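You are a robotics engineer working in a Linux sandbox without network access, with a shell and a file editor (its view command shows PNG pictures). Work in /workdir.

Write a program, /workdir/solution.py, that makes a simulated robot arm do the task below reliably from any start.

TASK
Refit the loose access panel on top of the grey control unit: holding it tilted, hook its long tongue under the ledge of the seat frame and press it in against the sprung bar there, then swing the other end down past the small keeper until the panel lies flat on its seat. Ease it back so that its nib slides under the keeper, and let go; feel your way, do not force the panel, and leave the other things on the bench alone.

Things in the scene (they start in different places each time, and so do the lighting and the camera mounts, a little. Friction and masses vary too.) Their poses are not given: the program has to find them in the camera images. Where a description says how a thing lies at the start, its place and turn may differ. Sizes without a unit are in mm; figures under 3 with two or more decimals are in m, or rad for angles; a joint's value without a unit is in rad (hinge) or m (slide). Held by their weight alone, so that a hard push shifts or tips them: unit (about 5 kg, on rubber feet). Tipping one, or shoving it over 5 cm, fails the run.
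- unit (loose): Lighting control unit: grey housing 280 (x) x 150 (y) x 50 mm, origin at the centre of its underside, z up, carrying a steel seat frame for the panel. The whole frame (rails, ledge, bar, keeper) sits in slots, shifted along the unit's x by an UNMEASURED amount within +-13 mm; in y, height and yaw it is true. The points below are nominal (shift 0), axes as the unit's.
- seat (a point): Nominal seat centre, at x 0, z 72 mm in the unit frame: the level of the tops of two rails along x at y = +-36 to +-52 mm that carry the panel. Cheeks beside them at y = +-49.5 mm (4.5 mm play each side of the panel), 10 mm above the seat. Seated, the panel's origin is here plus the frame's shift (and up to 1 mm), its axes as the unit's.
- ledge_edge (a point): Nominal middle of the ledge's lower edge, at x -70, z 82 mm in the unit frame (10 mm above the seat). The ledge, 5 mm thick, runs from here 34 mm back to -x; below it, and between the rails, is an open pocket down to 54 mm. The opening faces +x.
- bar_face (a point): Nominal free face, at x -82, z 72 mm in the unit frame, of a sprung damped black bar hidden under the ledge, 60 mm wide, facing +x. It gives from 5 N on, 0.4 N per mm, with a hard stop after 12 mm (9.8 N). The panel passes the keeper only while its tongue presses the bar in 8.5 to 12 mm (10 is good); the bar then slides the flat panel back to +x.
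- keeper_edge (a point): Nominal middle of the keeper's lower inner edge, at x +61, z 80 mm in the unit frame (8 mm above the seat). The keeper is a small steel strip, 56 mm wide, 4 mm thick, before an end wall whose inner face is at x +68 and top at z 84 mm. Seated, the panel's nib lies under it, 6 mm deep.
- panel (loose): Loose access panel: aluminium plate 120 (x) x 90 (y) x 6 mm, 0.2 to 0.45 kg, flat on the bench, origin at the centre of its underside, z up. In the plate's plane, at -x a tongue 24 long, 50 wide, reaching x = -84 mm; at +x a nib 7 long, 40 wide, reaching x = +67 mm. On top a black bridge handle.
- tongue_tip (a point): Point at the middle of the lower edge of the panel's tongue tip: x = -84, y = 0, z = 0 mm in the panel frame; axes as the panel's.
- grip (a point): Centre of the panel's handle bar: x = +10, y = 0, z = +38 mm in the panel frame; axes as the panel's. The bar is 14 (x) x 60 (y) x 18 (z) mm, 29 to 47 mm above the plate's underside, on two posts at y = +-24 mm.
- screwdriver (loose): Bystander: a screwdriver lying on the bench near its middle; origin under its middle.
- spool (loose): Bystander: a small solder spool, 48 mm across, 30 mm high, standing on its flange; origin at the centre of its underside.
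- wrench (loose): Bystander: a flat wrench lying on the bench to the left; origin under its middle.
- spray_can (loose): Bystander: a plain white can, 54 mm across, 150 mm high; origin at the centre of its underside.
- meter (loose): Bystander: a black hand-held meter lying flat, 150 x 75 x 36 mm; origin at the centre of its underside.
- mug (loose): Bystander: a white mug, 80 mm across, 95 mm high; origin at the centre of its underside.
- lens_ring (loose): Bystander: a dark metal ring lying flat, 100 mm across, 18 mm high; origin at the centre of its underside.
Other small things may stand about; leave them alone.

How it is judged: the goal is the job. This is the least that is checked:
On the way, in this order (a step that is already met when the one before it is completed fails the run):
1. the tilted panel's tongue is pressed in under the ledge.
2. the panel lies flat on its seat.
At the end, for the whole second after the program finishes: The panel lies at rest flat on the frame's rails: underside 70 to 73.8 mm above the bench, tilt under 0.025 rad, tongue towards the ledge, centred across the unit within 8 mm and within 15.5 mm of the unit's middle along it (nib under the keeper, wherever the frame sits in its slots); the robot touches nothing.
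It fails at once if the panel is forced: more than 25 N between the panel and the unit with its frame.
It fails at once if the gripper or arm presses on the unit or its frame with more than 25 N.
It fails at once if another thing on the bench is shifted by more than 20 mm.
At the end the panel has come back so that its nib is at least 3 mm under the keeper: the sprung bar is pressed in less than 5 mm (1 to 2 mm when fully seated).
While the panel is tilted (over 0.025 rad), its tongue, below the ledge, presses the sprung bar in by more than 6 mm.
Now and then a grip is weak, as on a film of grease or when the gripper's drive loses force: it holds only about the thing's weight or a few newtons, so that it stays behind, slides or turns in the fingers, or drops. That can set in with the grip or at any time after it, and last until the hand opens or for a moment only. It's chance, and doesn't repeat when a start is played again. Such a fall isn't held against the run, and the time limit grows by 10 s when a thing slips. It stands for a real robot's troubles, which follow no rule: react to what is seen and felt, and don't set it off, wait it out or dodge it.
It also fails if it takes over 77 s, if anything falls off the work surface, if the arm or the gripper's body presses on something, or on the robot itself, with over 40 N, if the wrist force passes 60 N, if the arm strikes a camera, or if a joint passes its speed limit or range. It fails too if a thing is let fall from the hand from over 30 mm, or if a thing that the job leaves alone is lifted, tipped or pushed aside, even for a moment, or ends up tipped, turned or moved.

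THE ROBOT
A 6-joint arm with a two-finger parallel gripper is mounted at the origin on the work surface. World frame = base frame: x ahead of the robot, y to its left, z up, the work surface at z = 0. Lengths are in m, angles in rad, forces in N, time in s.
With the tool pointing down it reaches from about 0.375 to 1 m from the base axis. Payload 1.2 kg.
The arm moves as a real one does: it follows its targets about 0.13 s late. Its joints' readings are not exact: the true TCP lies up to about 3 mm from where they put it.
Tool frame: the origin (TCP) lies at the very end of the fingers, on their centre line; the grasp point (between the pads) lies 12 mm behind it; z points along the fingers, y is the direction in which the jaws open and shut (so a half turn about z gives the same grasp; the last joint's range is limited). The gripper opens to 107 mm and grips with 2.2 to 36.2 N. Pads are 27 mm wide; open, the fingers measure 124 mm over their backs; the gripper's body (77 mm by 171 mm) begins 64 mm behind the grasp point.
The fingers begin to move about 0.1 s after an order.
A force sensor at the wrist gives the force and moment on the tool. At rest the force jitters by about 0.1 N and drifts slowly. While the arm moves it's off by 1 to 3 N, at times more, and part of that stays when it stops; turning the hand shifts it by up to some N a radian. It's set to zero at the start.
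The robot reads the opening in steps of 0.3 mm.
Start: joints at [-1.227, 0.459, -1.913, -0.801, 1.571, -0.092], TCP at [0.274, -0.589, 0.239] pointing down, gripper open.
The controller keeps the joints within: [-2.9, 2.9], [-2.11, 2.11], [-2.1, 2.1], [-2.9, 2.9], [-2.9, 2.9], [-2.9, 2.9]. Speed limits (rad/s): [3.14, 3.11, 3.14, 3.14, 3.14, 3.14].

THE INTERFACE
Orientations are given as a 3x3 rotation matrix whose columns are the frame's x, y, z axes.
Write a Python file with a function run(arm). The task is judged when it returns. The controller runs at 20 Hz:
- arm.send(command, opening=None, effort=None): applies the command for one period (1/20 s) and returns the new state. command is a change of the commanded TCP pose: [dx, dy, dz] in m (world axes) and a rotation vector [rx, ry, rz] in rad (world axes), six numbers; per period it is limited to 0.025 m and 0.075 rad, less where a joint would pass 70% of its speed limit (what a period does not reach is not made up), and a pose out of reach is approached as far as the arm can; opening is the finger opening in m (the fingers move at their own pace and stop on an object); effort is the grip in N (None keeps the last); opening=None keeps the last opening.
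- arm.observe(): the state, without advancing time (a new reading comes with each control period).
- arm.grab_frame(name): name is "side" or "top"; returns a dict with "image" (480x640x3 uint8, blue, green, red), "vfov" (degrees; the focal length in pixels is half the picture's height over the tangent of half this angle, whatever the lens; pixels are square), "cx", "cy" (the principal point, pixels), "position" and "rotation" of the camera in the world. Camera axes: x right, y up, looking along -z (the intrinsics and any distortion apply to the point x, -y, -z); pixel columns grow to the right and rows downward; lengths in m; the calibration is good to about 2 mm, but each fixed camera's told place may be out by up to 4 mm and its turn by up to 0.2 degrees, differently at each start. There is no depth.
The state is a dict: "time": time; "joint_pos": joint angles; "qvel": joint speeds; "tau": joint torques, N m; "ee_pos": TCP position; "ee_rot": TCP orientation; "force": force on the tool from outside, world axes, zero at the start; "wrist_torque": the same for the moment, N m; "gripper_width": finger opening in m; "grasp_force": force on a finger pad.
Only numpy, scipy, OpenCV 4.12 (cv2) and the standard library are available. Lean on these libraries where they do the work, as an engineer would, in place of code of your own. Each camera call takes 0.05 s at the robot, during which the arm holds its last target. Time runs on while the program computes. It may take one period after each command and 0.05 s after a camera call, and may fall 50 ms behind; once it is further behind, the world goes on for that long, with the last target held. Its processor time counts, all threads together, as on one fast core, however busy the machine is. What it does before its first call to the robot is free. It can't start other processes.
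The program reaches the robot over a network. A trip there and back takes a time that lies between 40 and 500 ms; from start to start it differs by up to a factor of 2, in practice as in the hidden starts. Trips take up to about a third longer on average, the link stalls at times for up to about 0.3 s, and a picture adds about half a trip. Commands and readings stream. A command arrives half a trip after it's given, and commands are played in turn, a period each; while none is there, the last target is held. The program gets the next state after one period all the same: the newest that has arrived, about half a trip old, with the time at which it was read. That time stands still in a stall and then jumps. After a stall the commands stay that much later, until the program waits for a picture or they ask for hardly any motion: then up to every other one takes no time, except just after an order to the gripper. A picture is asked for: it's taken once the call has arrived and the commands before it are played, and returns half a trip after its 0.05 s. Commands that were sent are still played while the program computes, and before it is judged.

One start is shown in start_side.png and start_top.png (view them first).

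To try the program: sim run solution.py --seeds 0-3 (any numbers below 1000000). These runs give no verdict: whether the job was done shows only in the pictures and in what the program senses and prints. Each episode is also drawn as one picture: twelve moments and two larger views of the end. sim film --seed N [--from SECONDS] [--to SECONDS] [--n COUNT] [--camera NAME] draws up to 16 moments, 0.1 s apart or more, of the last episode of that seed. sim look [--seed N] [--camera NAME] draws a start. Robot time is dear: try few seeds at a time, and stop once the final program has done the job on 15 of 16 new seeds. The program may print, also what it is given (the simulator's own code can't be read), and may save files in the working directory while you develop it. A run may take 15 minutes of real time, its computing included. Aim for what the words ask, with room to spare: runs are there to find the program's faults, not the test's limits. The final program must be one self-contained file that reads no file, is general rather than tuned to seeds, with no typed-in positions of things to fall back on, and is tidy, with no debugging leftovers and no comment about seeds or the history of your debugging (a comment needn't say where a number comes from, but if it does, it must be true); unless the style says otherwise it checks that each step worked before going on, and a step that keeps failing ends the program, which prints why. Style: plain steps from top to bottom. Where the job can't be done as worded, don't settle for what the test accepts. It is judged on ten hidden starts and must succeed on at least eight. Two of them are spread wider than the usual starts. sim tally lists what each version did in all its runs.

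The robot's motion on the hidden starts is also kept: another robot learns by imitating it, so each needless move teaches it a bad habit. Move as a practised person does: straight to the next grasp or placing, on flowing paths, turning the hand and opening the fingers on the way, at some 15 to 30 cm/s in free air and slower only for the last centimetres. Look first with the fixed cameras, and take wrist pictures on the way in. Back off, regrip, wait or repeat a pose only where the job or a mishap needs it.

View /workdir/start_side.png

View /workdir/start_top.png

```bash
cd /workdir; ls -la; sim --help; sim run --help; sim look --help; sim film --help; nproc; python3 -c "import matplotlib" 
```

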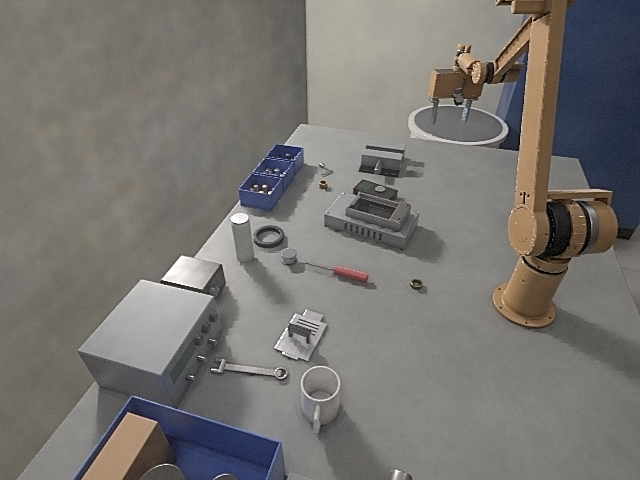

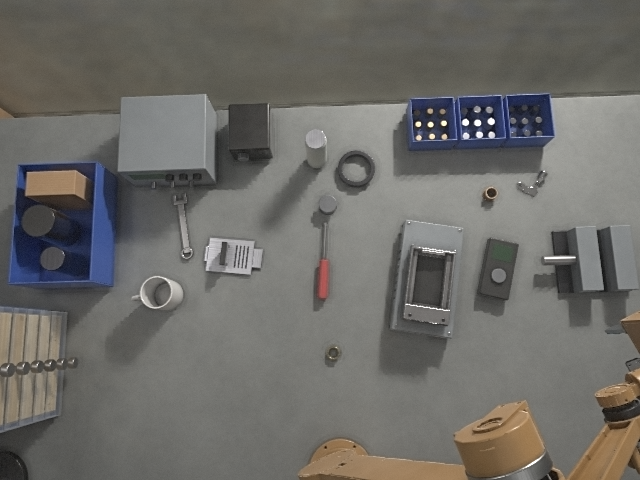

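```text
total 808
drwxr-xr-x  3 agent agent   4096 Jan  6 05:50 .
drwxr-xr-x 23 root  root    4096 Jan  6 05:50 ..
drwxr-xr-x  2 agent agent   4096 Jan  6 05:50 pics
-rw-r--r--  1 agent agent 431641 Jan  1  1970 start_side.png
-rw-r--r--  1 agent agent 379153 Jan  1  1970 start_top.png
usage: sim [-h] {run,look,film,tally} ...

positional arguments:
  {run,look,film,tally}

options:
  -h, --help            show this help message and exit
usage: sim run [-h] [--seeds SEEDS] [--film] program

positional arguments:
  program

options:
  -h, --help     show this help message and exit
  --seeds SEEDS
  --film
usage: sim look [-h] [--seed SEED] [--camera CAMERA]

options:
  -h, --help       show this help message and exit
  --seed SEED
  --camera CAMERA
usage: sim film [-h] [--seed SEED] [--from START] [--to STOP] [--n N]
                [--camera CAMERA]

options:
  -h, --help       show this help message and exit
  --seed SEED
  --from START
  --to STOP
  --n N
  --camera CAMERA
4
Traceback (most recent call last):
  File "<string>", line 1, in <module>
    import matplotlib
ModuleNotFoundError: No module named 'matplotlib'
```

```bash
cd /workdir; mkdir -p dev data; cat > dev/cap.py <<'E'
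import numpy as np, pickle, time, os
def run(arm):
    s=arm.observe(); print(s)
    fr={n:arm.grab_frame(n) for n in("top","side")}
    fr2={n:arm.grab_frame(n) for n in("top","side")}
    for n in fr: print(n,{k:v for k,v in fr[n].items() if k!='image'})
    print(arm.observe()['time'])
    i=0
    while os.path.exists(f'/workdir/data/c{i}.pkl'): i+=1
    pickle.dump((fr,fr2),open(f'/workdir/data/c{i}.pkl','wb'))
E
sim run dev/cap.py --seeds 0; sim look --seed 1; ls -la pics data
```

```text
seed 0: ran (1.93 s)
  peaks (forces smoothed over 0.04 s; joint_speed as a share of its limit): {'wrist_N': 0.02, 'joint_speed': 0.0}
  printed:
    {'time': 0.0, 'joint_pos': array([-1.22740681,  0.4591179 , -1.91327344, -0.80003834,  1.57079988,
           -0.09241401]), 'qvel': array([ 0.00057225, -0.00041749, -0.00147591, -0.00052149, -0.00067613,
            0.00010557]), 'tau': array([ 1.75276908e-02, -2.07641090e+01,  8.24721128e+00, -1.97515728e+00,
           -4.22860276e-03,  8.32978040e-03]), 'ee_pos': array([ 0.27426088, -0.58895113,  0.23786075]), 'ee_rot': array([[ 4.22138556e-01, -9.06531173e-01, -5.20752460e-04],
           [-9.06529998e-01, -4.22138852e-01,  1.46699316e-03],
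           [-1.54970488e-03, -1.47196648e-04, -9.99998788e-01]]), 'force': array([0., 0., 0.]), 'wrist_torque': array([-3.65708256e-05, -5.14563200e-04,  3.11264631e-04]), 'grasp_force': 0.0, 'gripper_width': 0.106634}
    top {'vfov': 49.811856762564254, 'cx': 316.2933091128037, 'cy': 238.40562268853654, 'position': array([0.32820926, 0.01811207, 1.31218205]), 'rotation': array([[-0.00586684,  0.98120338, -0.19288729],
           [-0.99998168, -0.00546966,  0.00259155],
           [ 0.00148781,  0.19289896,  0.9812175 ]])}
    side {'vfov': 60.885821615467194, 'cx': 318.76814287440595, 'cy': 240.42076281276061, 'position': array([0.33352973, 0.85258107, 0.81939427]), 'rotation': array([[-0.95782522,  0.1967755 , -0.20940449],
           [-0.28700459, -0.61932378,  0.73079848],
           [ 0.01411406,  0.76007727,  0.64967941]])}
    0.5917
1 run
picture: /workdir/pics/look_1.png
data:
total 3612
drwxr-xr-x 2 agent agent    4096 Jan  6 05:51 .
drwxr-xr-x 5 agent agent    4096 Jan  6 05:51 ..
-rw-r--r-- 1 agent agent 3687612 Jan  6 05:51 c0.pkl

pics:
total 452
drwxr-xr-x 2 agent agent   4096 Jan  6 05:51 .
drwxr-xr-x 5 agent agent   4096 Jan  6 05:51 ..
-rw-r--r-- 1 agent agent 452196 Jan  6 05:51 look_1.png
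```

```bash
cd /workdir; sim run dev/cap.py --seeds 1-7 | grep -A3 -E "top|side|seed" | grep -E "top|side|seed"; python3 -c "
import pickle,cv2,numpy as np
ims=[pickle.load(open(f'data/c{i}.pkl','rb'))[0] for i in range(8)]
print(ims[0]['top'].keys())
for n in('top','side'):
  cv2.imwrite(f'pics/all_{n}.png',np.vstack([np.hstack([ims[r*3+c][n]['image'] if r*3+c<8 else np.zeros((480,640,3),np.uint8) for c in range(3)]) for r in range(3)]))
"
```

View /workdir/pics/all_top.png

View /workdir/pics/all_side.png

```text
seed 1: ran (1.93 s)
    top {'vfov': 49.811856762564254, 'cx': 316.2933091128037, 'cy': 238.40562268853654, 'position': array([0.31317679, 0.02792965, 1.33482944]), 'rotation': array([[-3.98571279e-02,  9.78999583e-01, -1.99928053e-01],
    side {'vfov': 60.885821615467194, 'cx': 318.76814287440595, 'cy': 240.42076281276061, 'position': array([0.33304063, 0.86711788, 0.83357227]), 'rotation': array([[-0.96618222,  0.15630761, -0.20508498],
seed 2: ran (2.28 s)
    top {'vfov': 49.811856762564254, 'cx': 316.2933091128037, 'cy': 238.40562268853654, 'position': array([0.3228529 , 0.04584142, 1.33790434]), 'rotation': array([[ 0.01467576,  0.98060493, -0.19544461],
    side {'vfov': 60.885821615467194, 'cx': 318.76814287440595, 'cy': 240.42076281276061, 'position': array([0.32876078, 0.86981703, 0.85497518]), 'rotation': array([[-0.95711876,  0.19236063, -0.2166127 ],
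seed 3: ran (2.01 s)
    top {'vfov': 49.811856762564254, 'cx': 316.2933091128037, 'cy': 238.40562268853654, 'position': array([0.33611534, 0.02891866, 1.33923659]), 'rotation': array([[ 0.02302743,  0.98537283, -0.16884939],
    side {'vfov': 60.885821615467194, 'cx': 318.76814287440595, 'cy': 240.42076281276061, 'position': array([0.31312083, 0.87451818, 0.81914645]), 'rotation': array([[-0.96024984,  0.18155643, -0.21203185],
seed 4: ran (2.01 s)
    top {'vfov': 49.811856762564254, 'cx': 316.2933091128037, 'cy': 238.40562268853654, 'position': array([0.31382272, 0.01511712, 1.33909243]), 'rotation': array([[ 0.08741803,  0.97568936, -0.20096857],
    side {'vfov': 60.885821615467194, 'cx': 318.76814287440595, 'cy': 240.42076281276061, 'position': array([0.34876625, 0.84066336, 0.84805925]), 'rotation': array([[-0.97115939,  0.16170329, -0.17521839],
seed 5: ran (2.08 s)
    top {'vfov': 49.811856762564254, 'cx': 316.2933091128037, 'cy': 238.40562268853654, 'position': array([0.3220916 , 0.04042549, 1.32617766]), 'rotation': array([[-0.01467268,  0.98189583, -0.18885257],
    side {'vfov': 60.885821615467194, 'cx': 318.76814287440595, 'cy': 240.42076281276061, 'position': array([0.31716608, 0.86400293, 0.83790758]), 'rotation': array([[-0.96427792,  0.15435137, -0.21527596],
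seed 6: ran (1.9 s)
    top {'vfov': 49.811856762564254, 'cx': 316.2933091128037, 'cy': 238.40562268853654, 'position': array([0.3501426 , 0.01392844, 1.32715592]), 'rotation': array([[ 1.18136250e-02,  9.83989679e-01, -1.77833489e-01],
    side {'vfov': 60.885821615467194, 'cx': 318.76814287440595, 'cy': 240.42076281276061, 'position': array([0.33450245, 0.85126625, 0.83108059]), 'rotation': array([[-0.96261939,  0.18771805, -0.19525842],
seed 7: ran (1.92 s)
    top {'vfov': 49.811856762564254, 'cx': 316.2933091128037, 'cy': 238.40562268853654, 'position': array([0.31047589, 0.01955956, 1.31832785]), 'rotation': array([[ 0.10611199,  0.97348231, -0.20266337],
    side {'vfov': 60.885821615467194, 'cx': 318.76814287440595, 'cy': 240.42076281276061, 'position': array([0.31557843, 0.84720759, 0.83860968]), 'rotation': array([[-0.96425778,  0.16213851, -0.20956632],
dict_keys(['image', 'vfov', 'cx', 'cy', 'position', 'rotation'])
```

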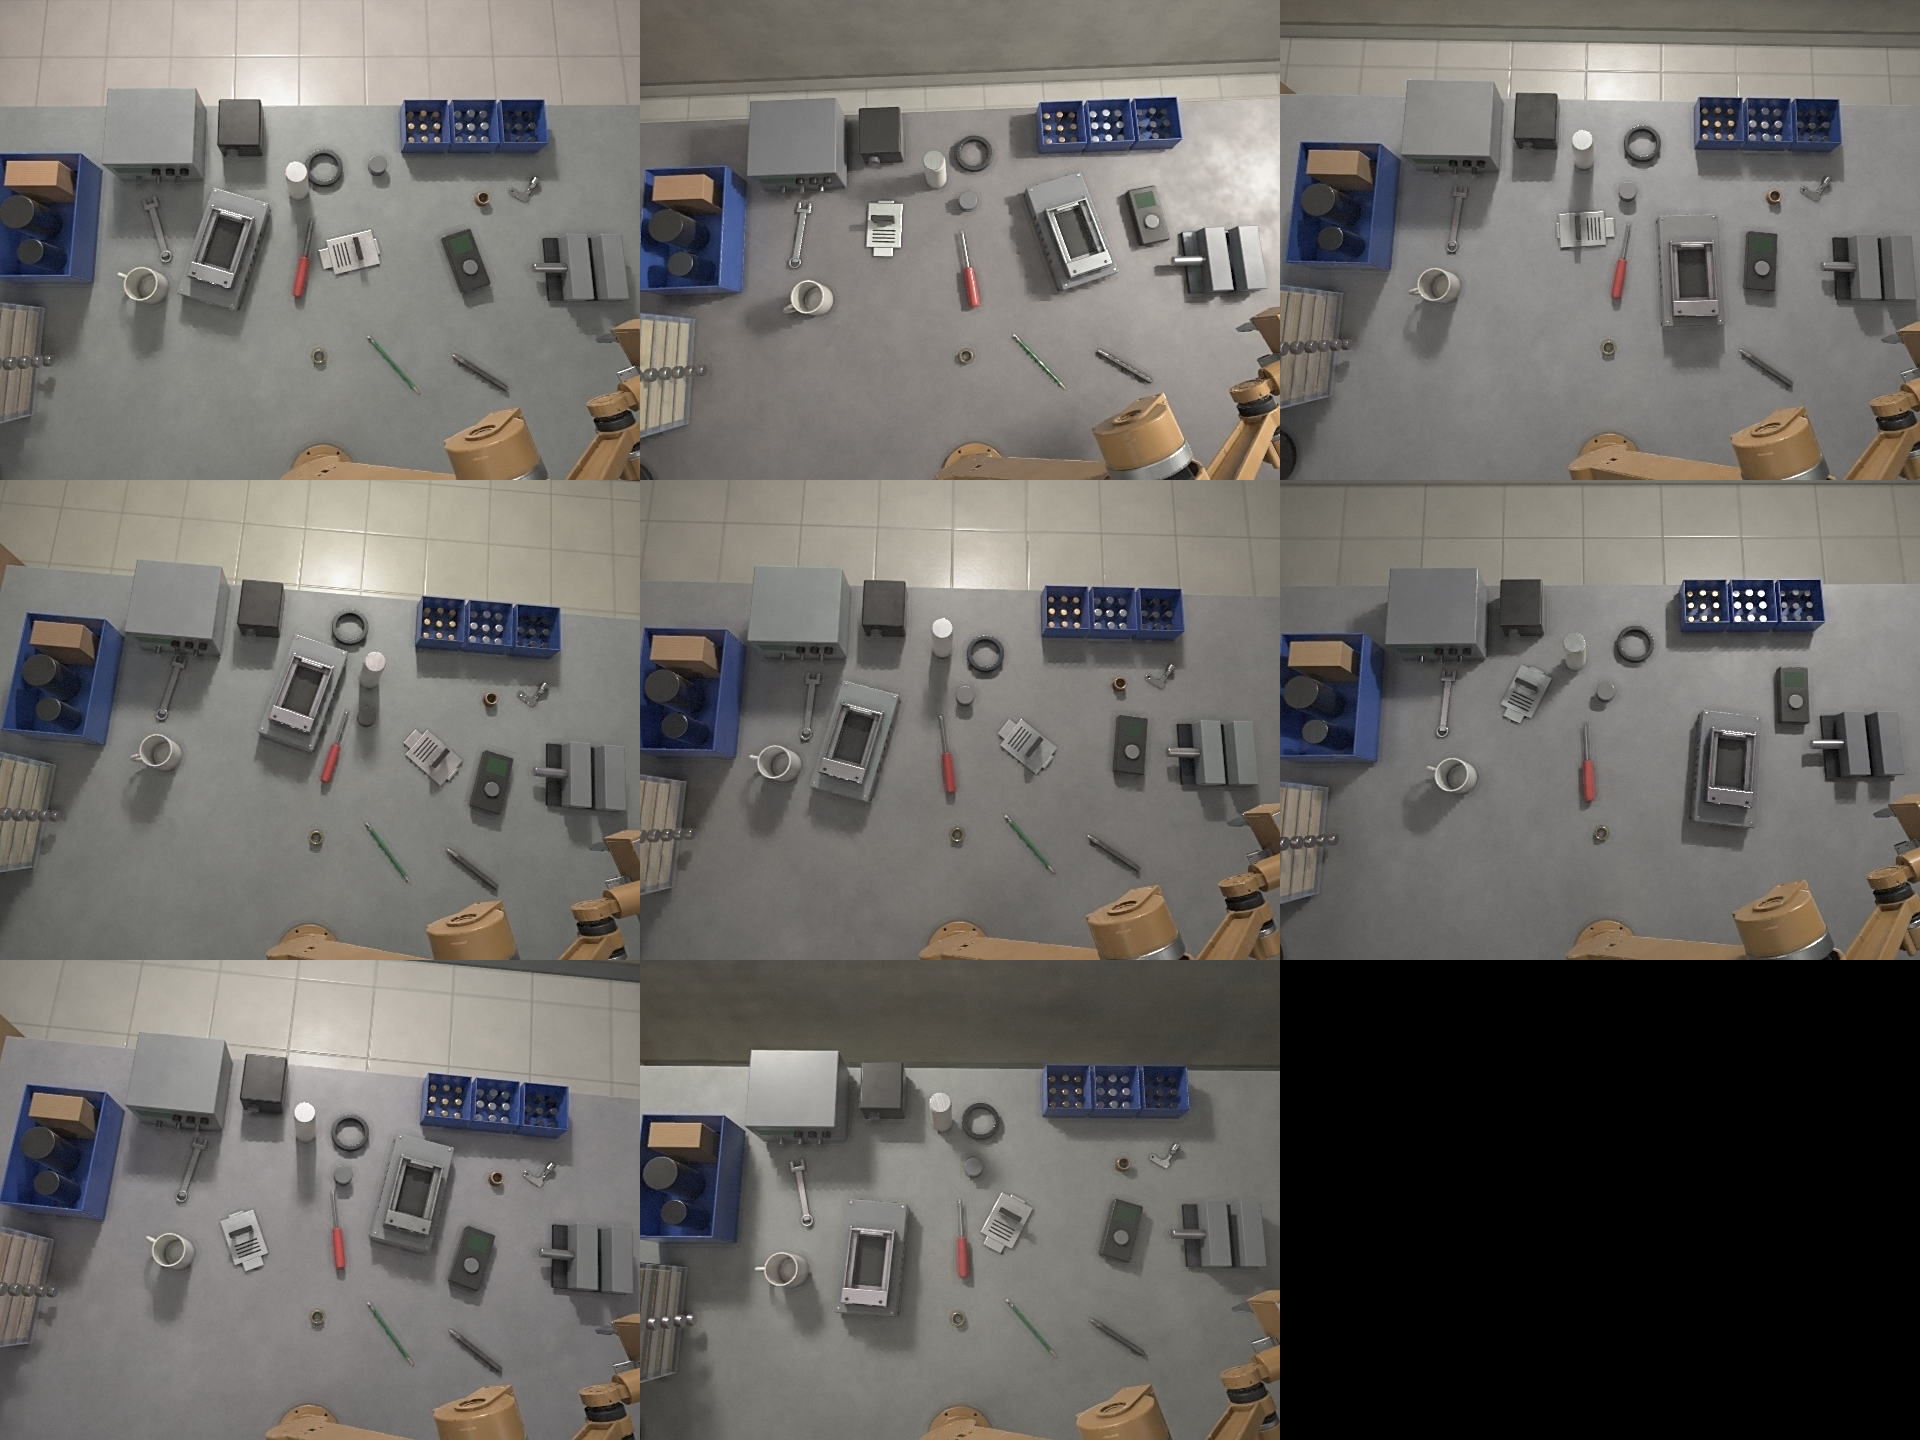

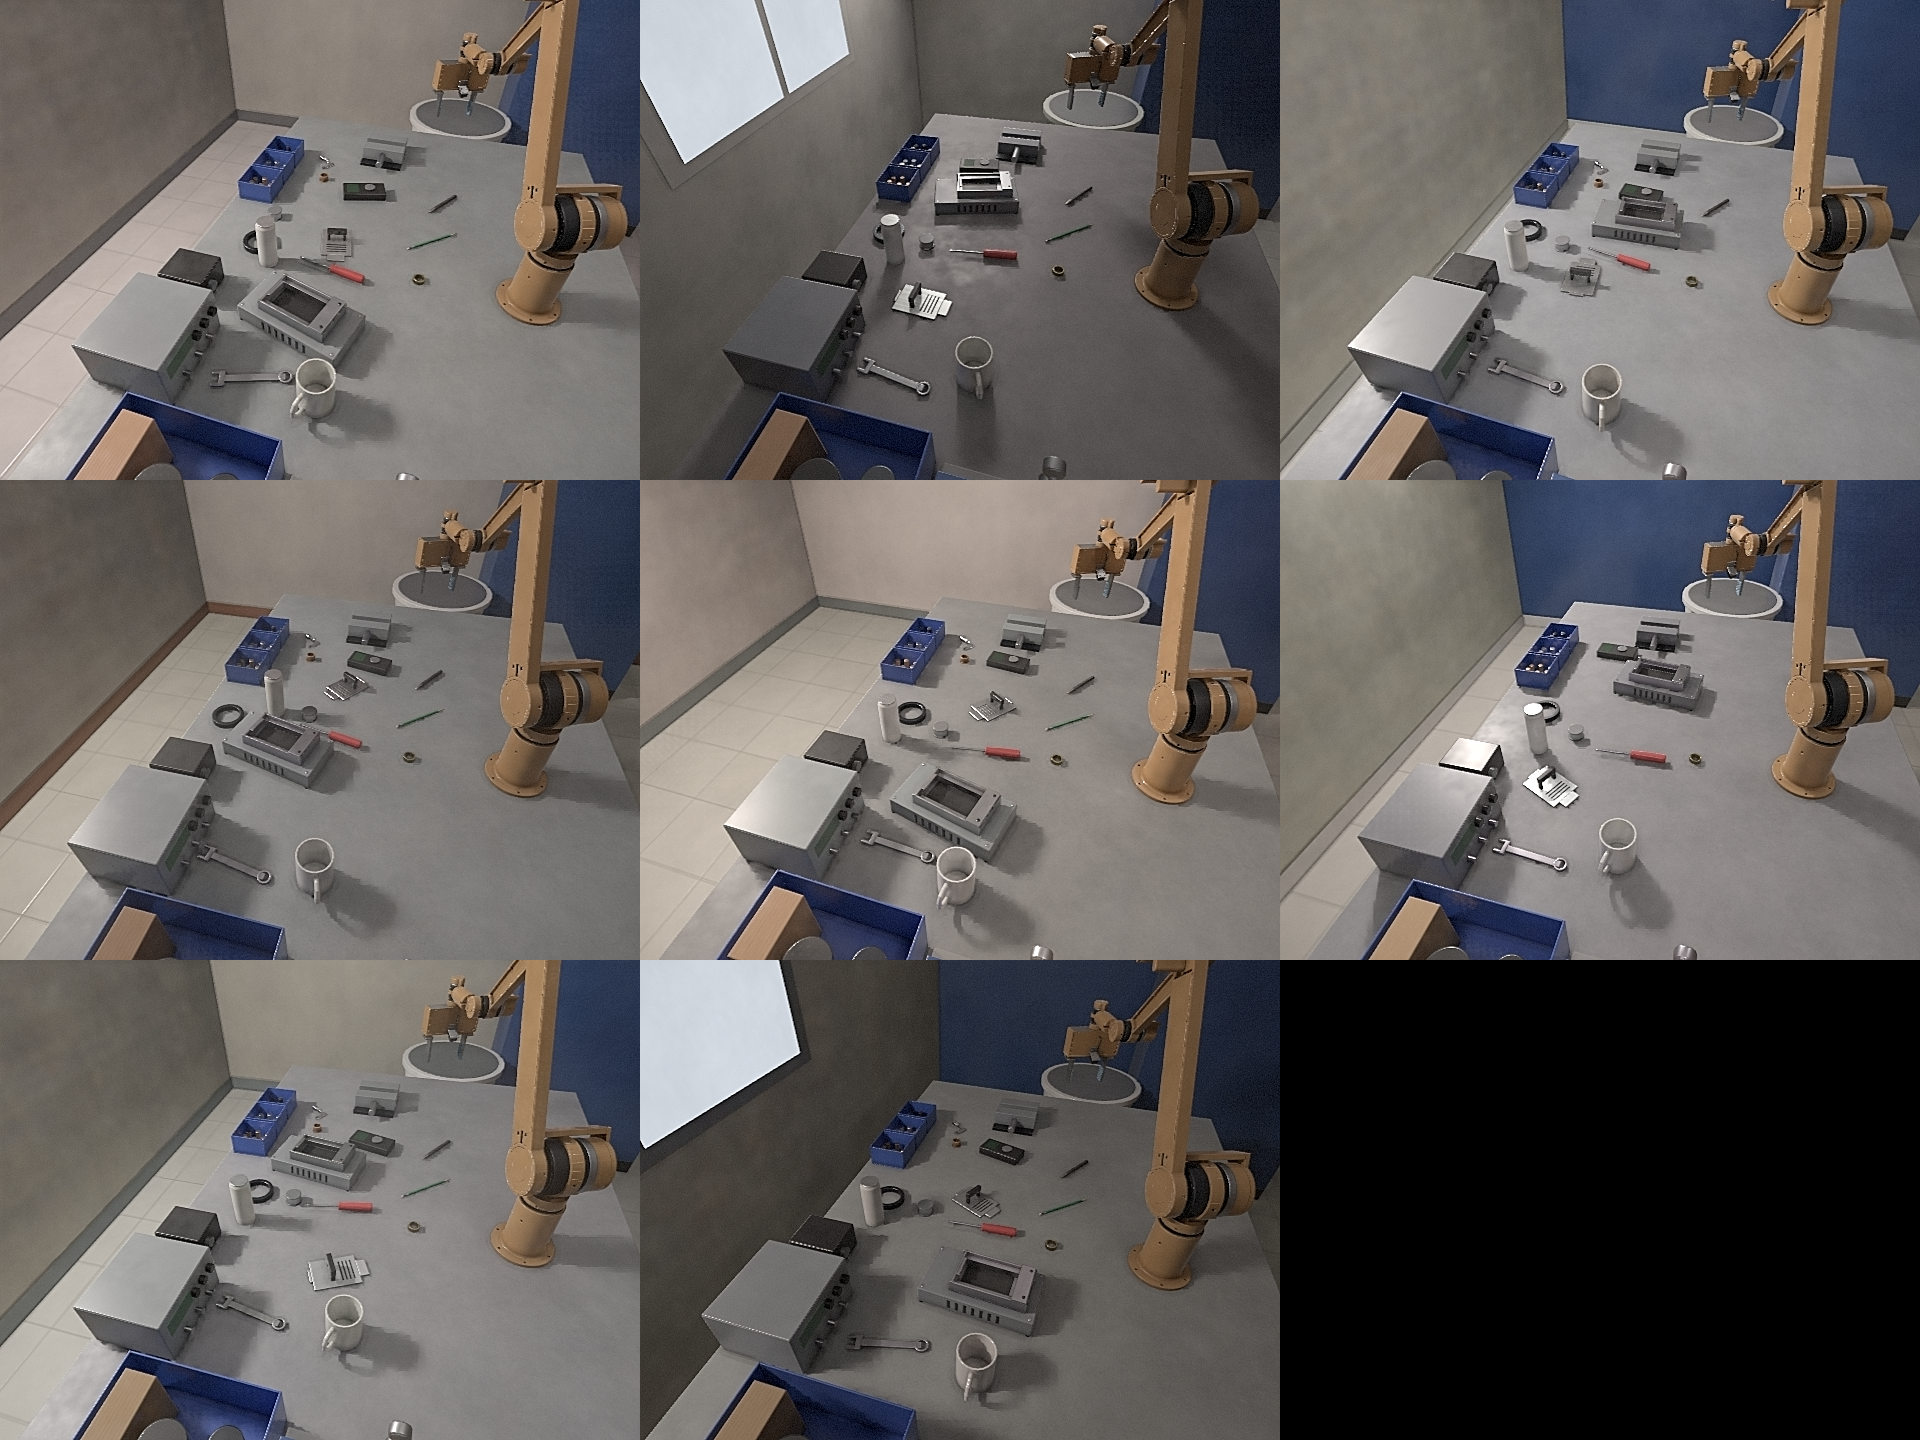

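```bash
cd /workdir; cat > dev/zoom.py <<'E'
import pickle,cv2,numpy as np
ims=[pickle.load(open(f'data/c{i}.pkl','rb'))[0] for i in range(8)]
U={'top':[(225,248),(432,232),(410,270),(303,213),(215,260),(448,288),(412,233),(232,297)],'side':[(300,312),(337,195),(358,222),(280,270),(315,325),(380,200),(320,200),(342,325)]}
P={'top':[(350,252),(245,228),(305,230),(432,276),(388,266),(246,213),(243,280),(367,262)],'side':[(337,242),(280,302),(302,277),(347,207),(353,228),(272,305),(338,310),(337,240)]}
for nm,D,h,z in(('u',U,70,4),('p',P,40,6)):
  rows=[]
  for n in('top','side'):
    cs=[cv2.resize(ims[i][n]['image'][y-h:y+h,x-h:x+h],None,fx=z,fy=z,interpolation=cv2.INTER_CUBIC) for i,(x,y) in enumerate(D[n])]
    cv2.imwrite(f'pics/z_{nm}_{n}.png',np.vstack([np.hstack(cs[:4]),np.hstack(cs[4:])]))
E
python3 dev/zoom.py
```

View /workdir/pics/z_u_top.png

View /workdir/pics/z_u_side.png

View /workdir/pics/z_p_top.png

View /workdir/pics/z_p_side.png

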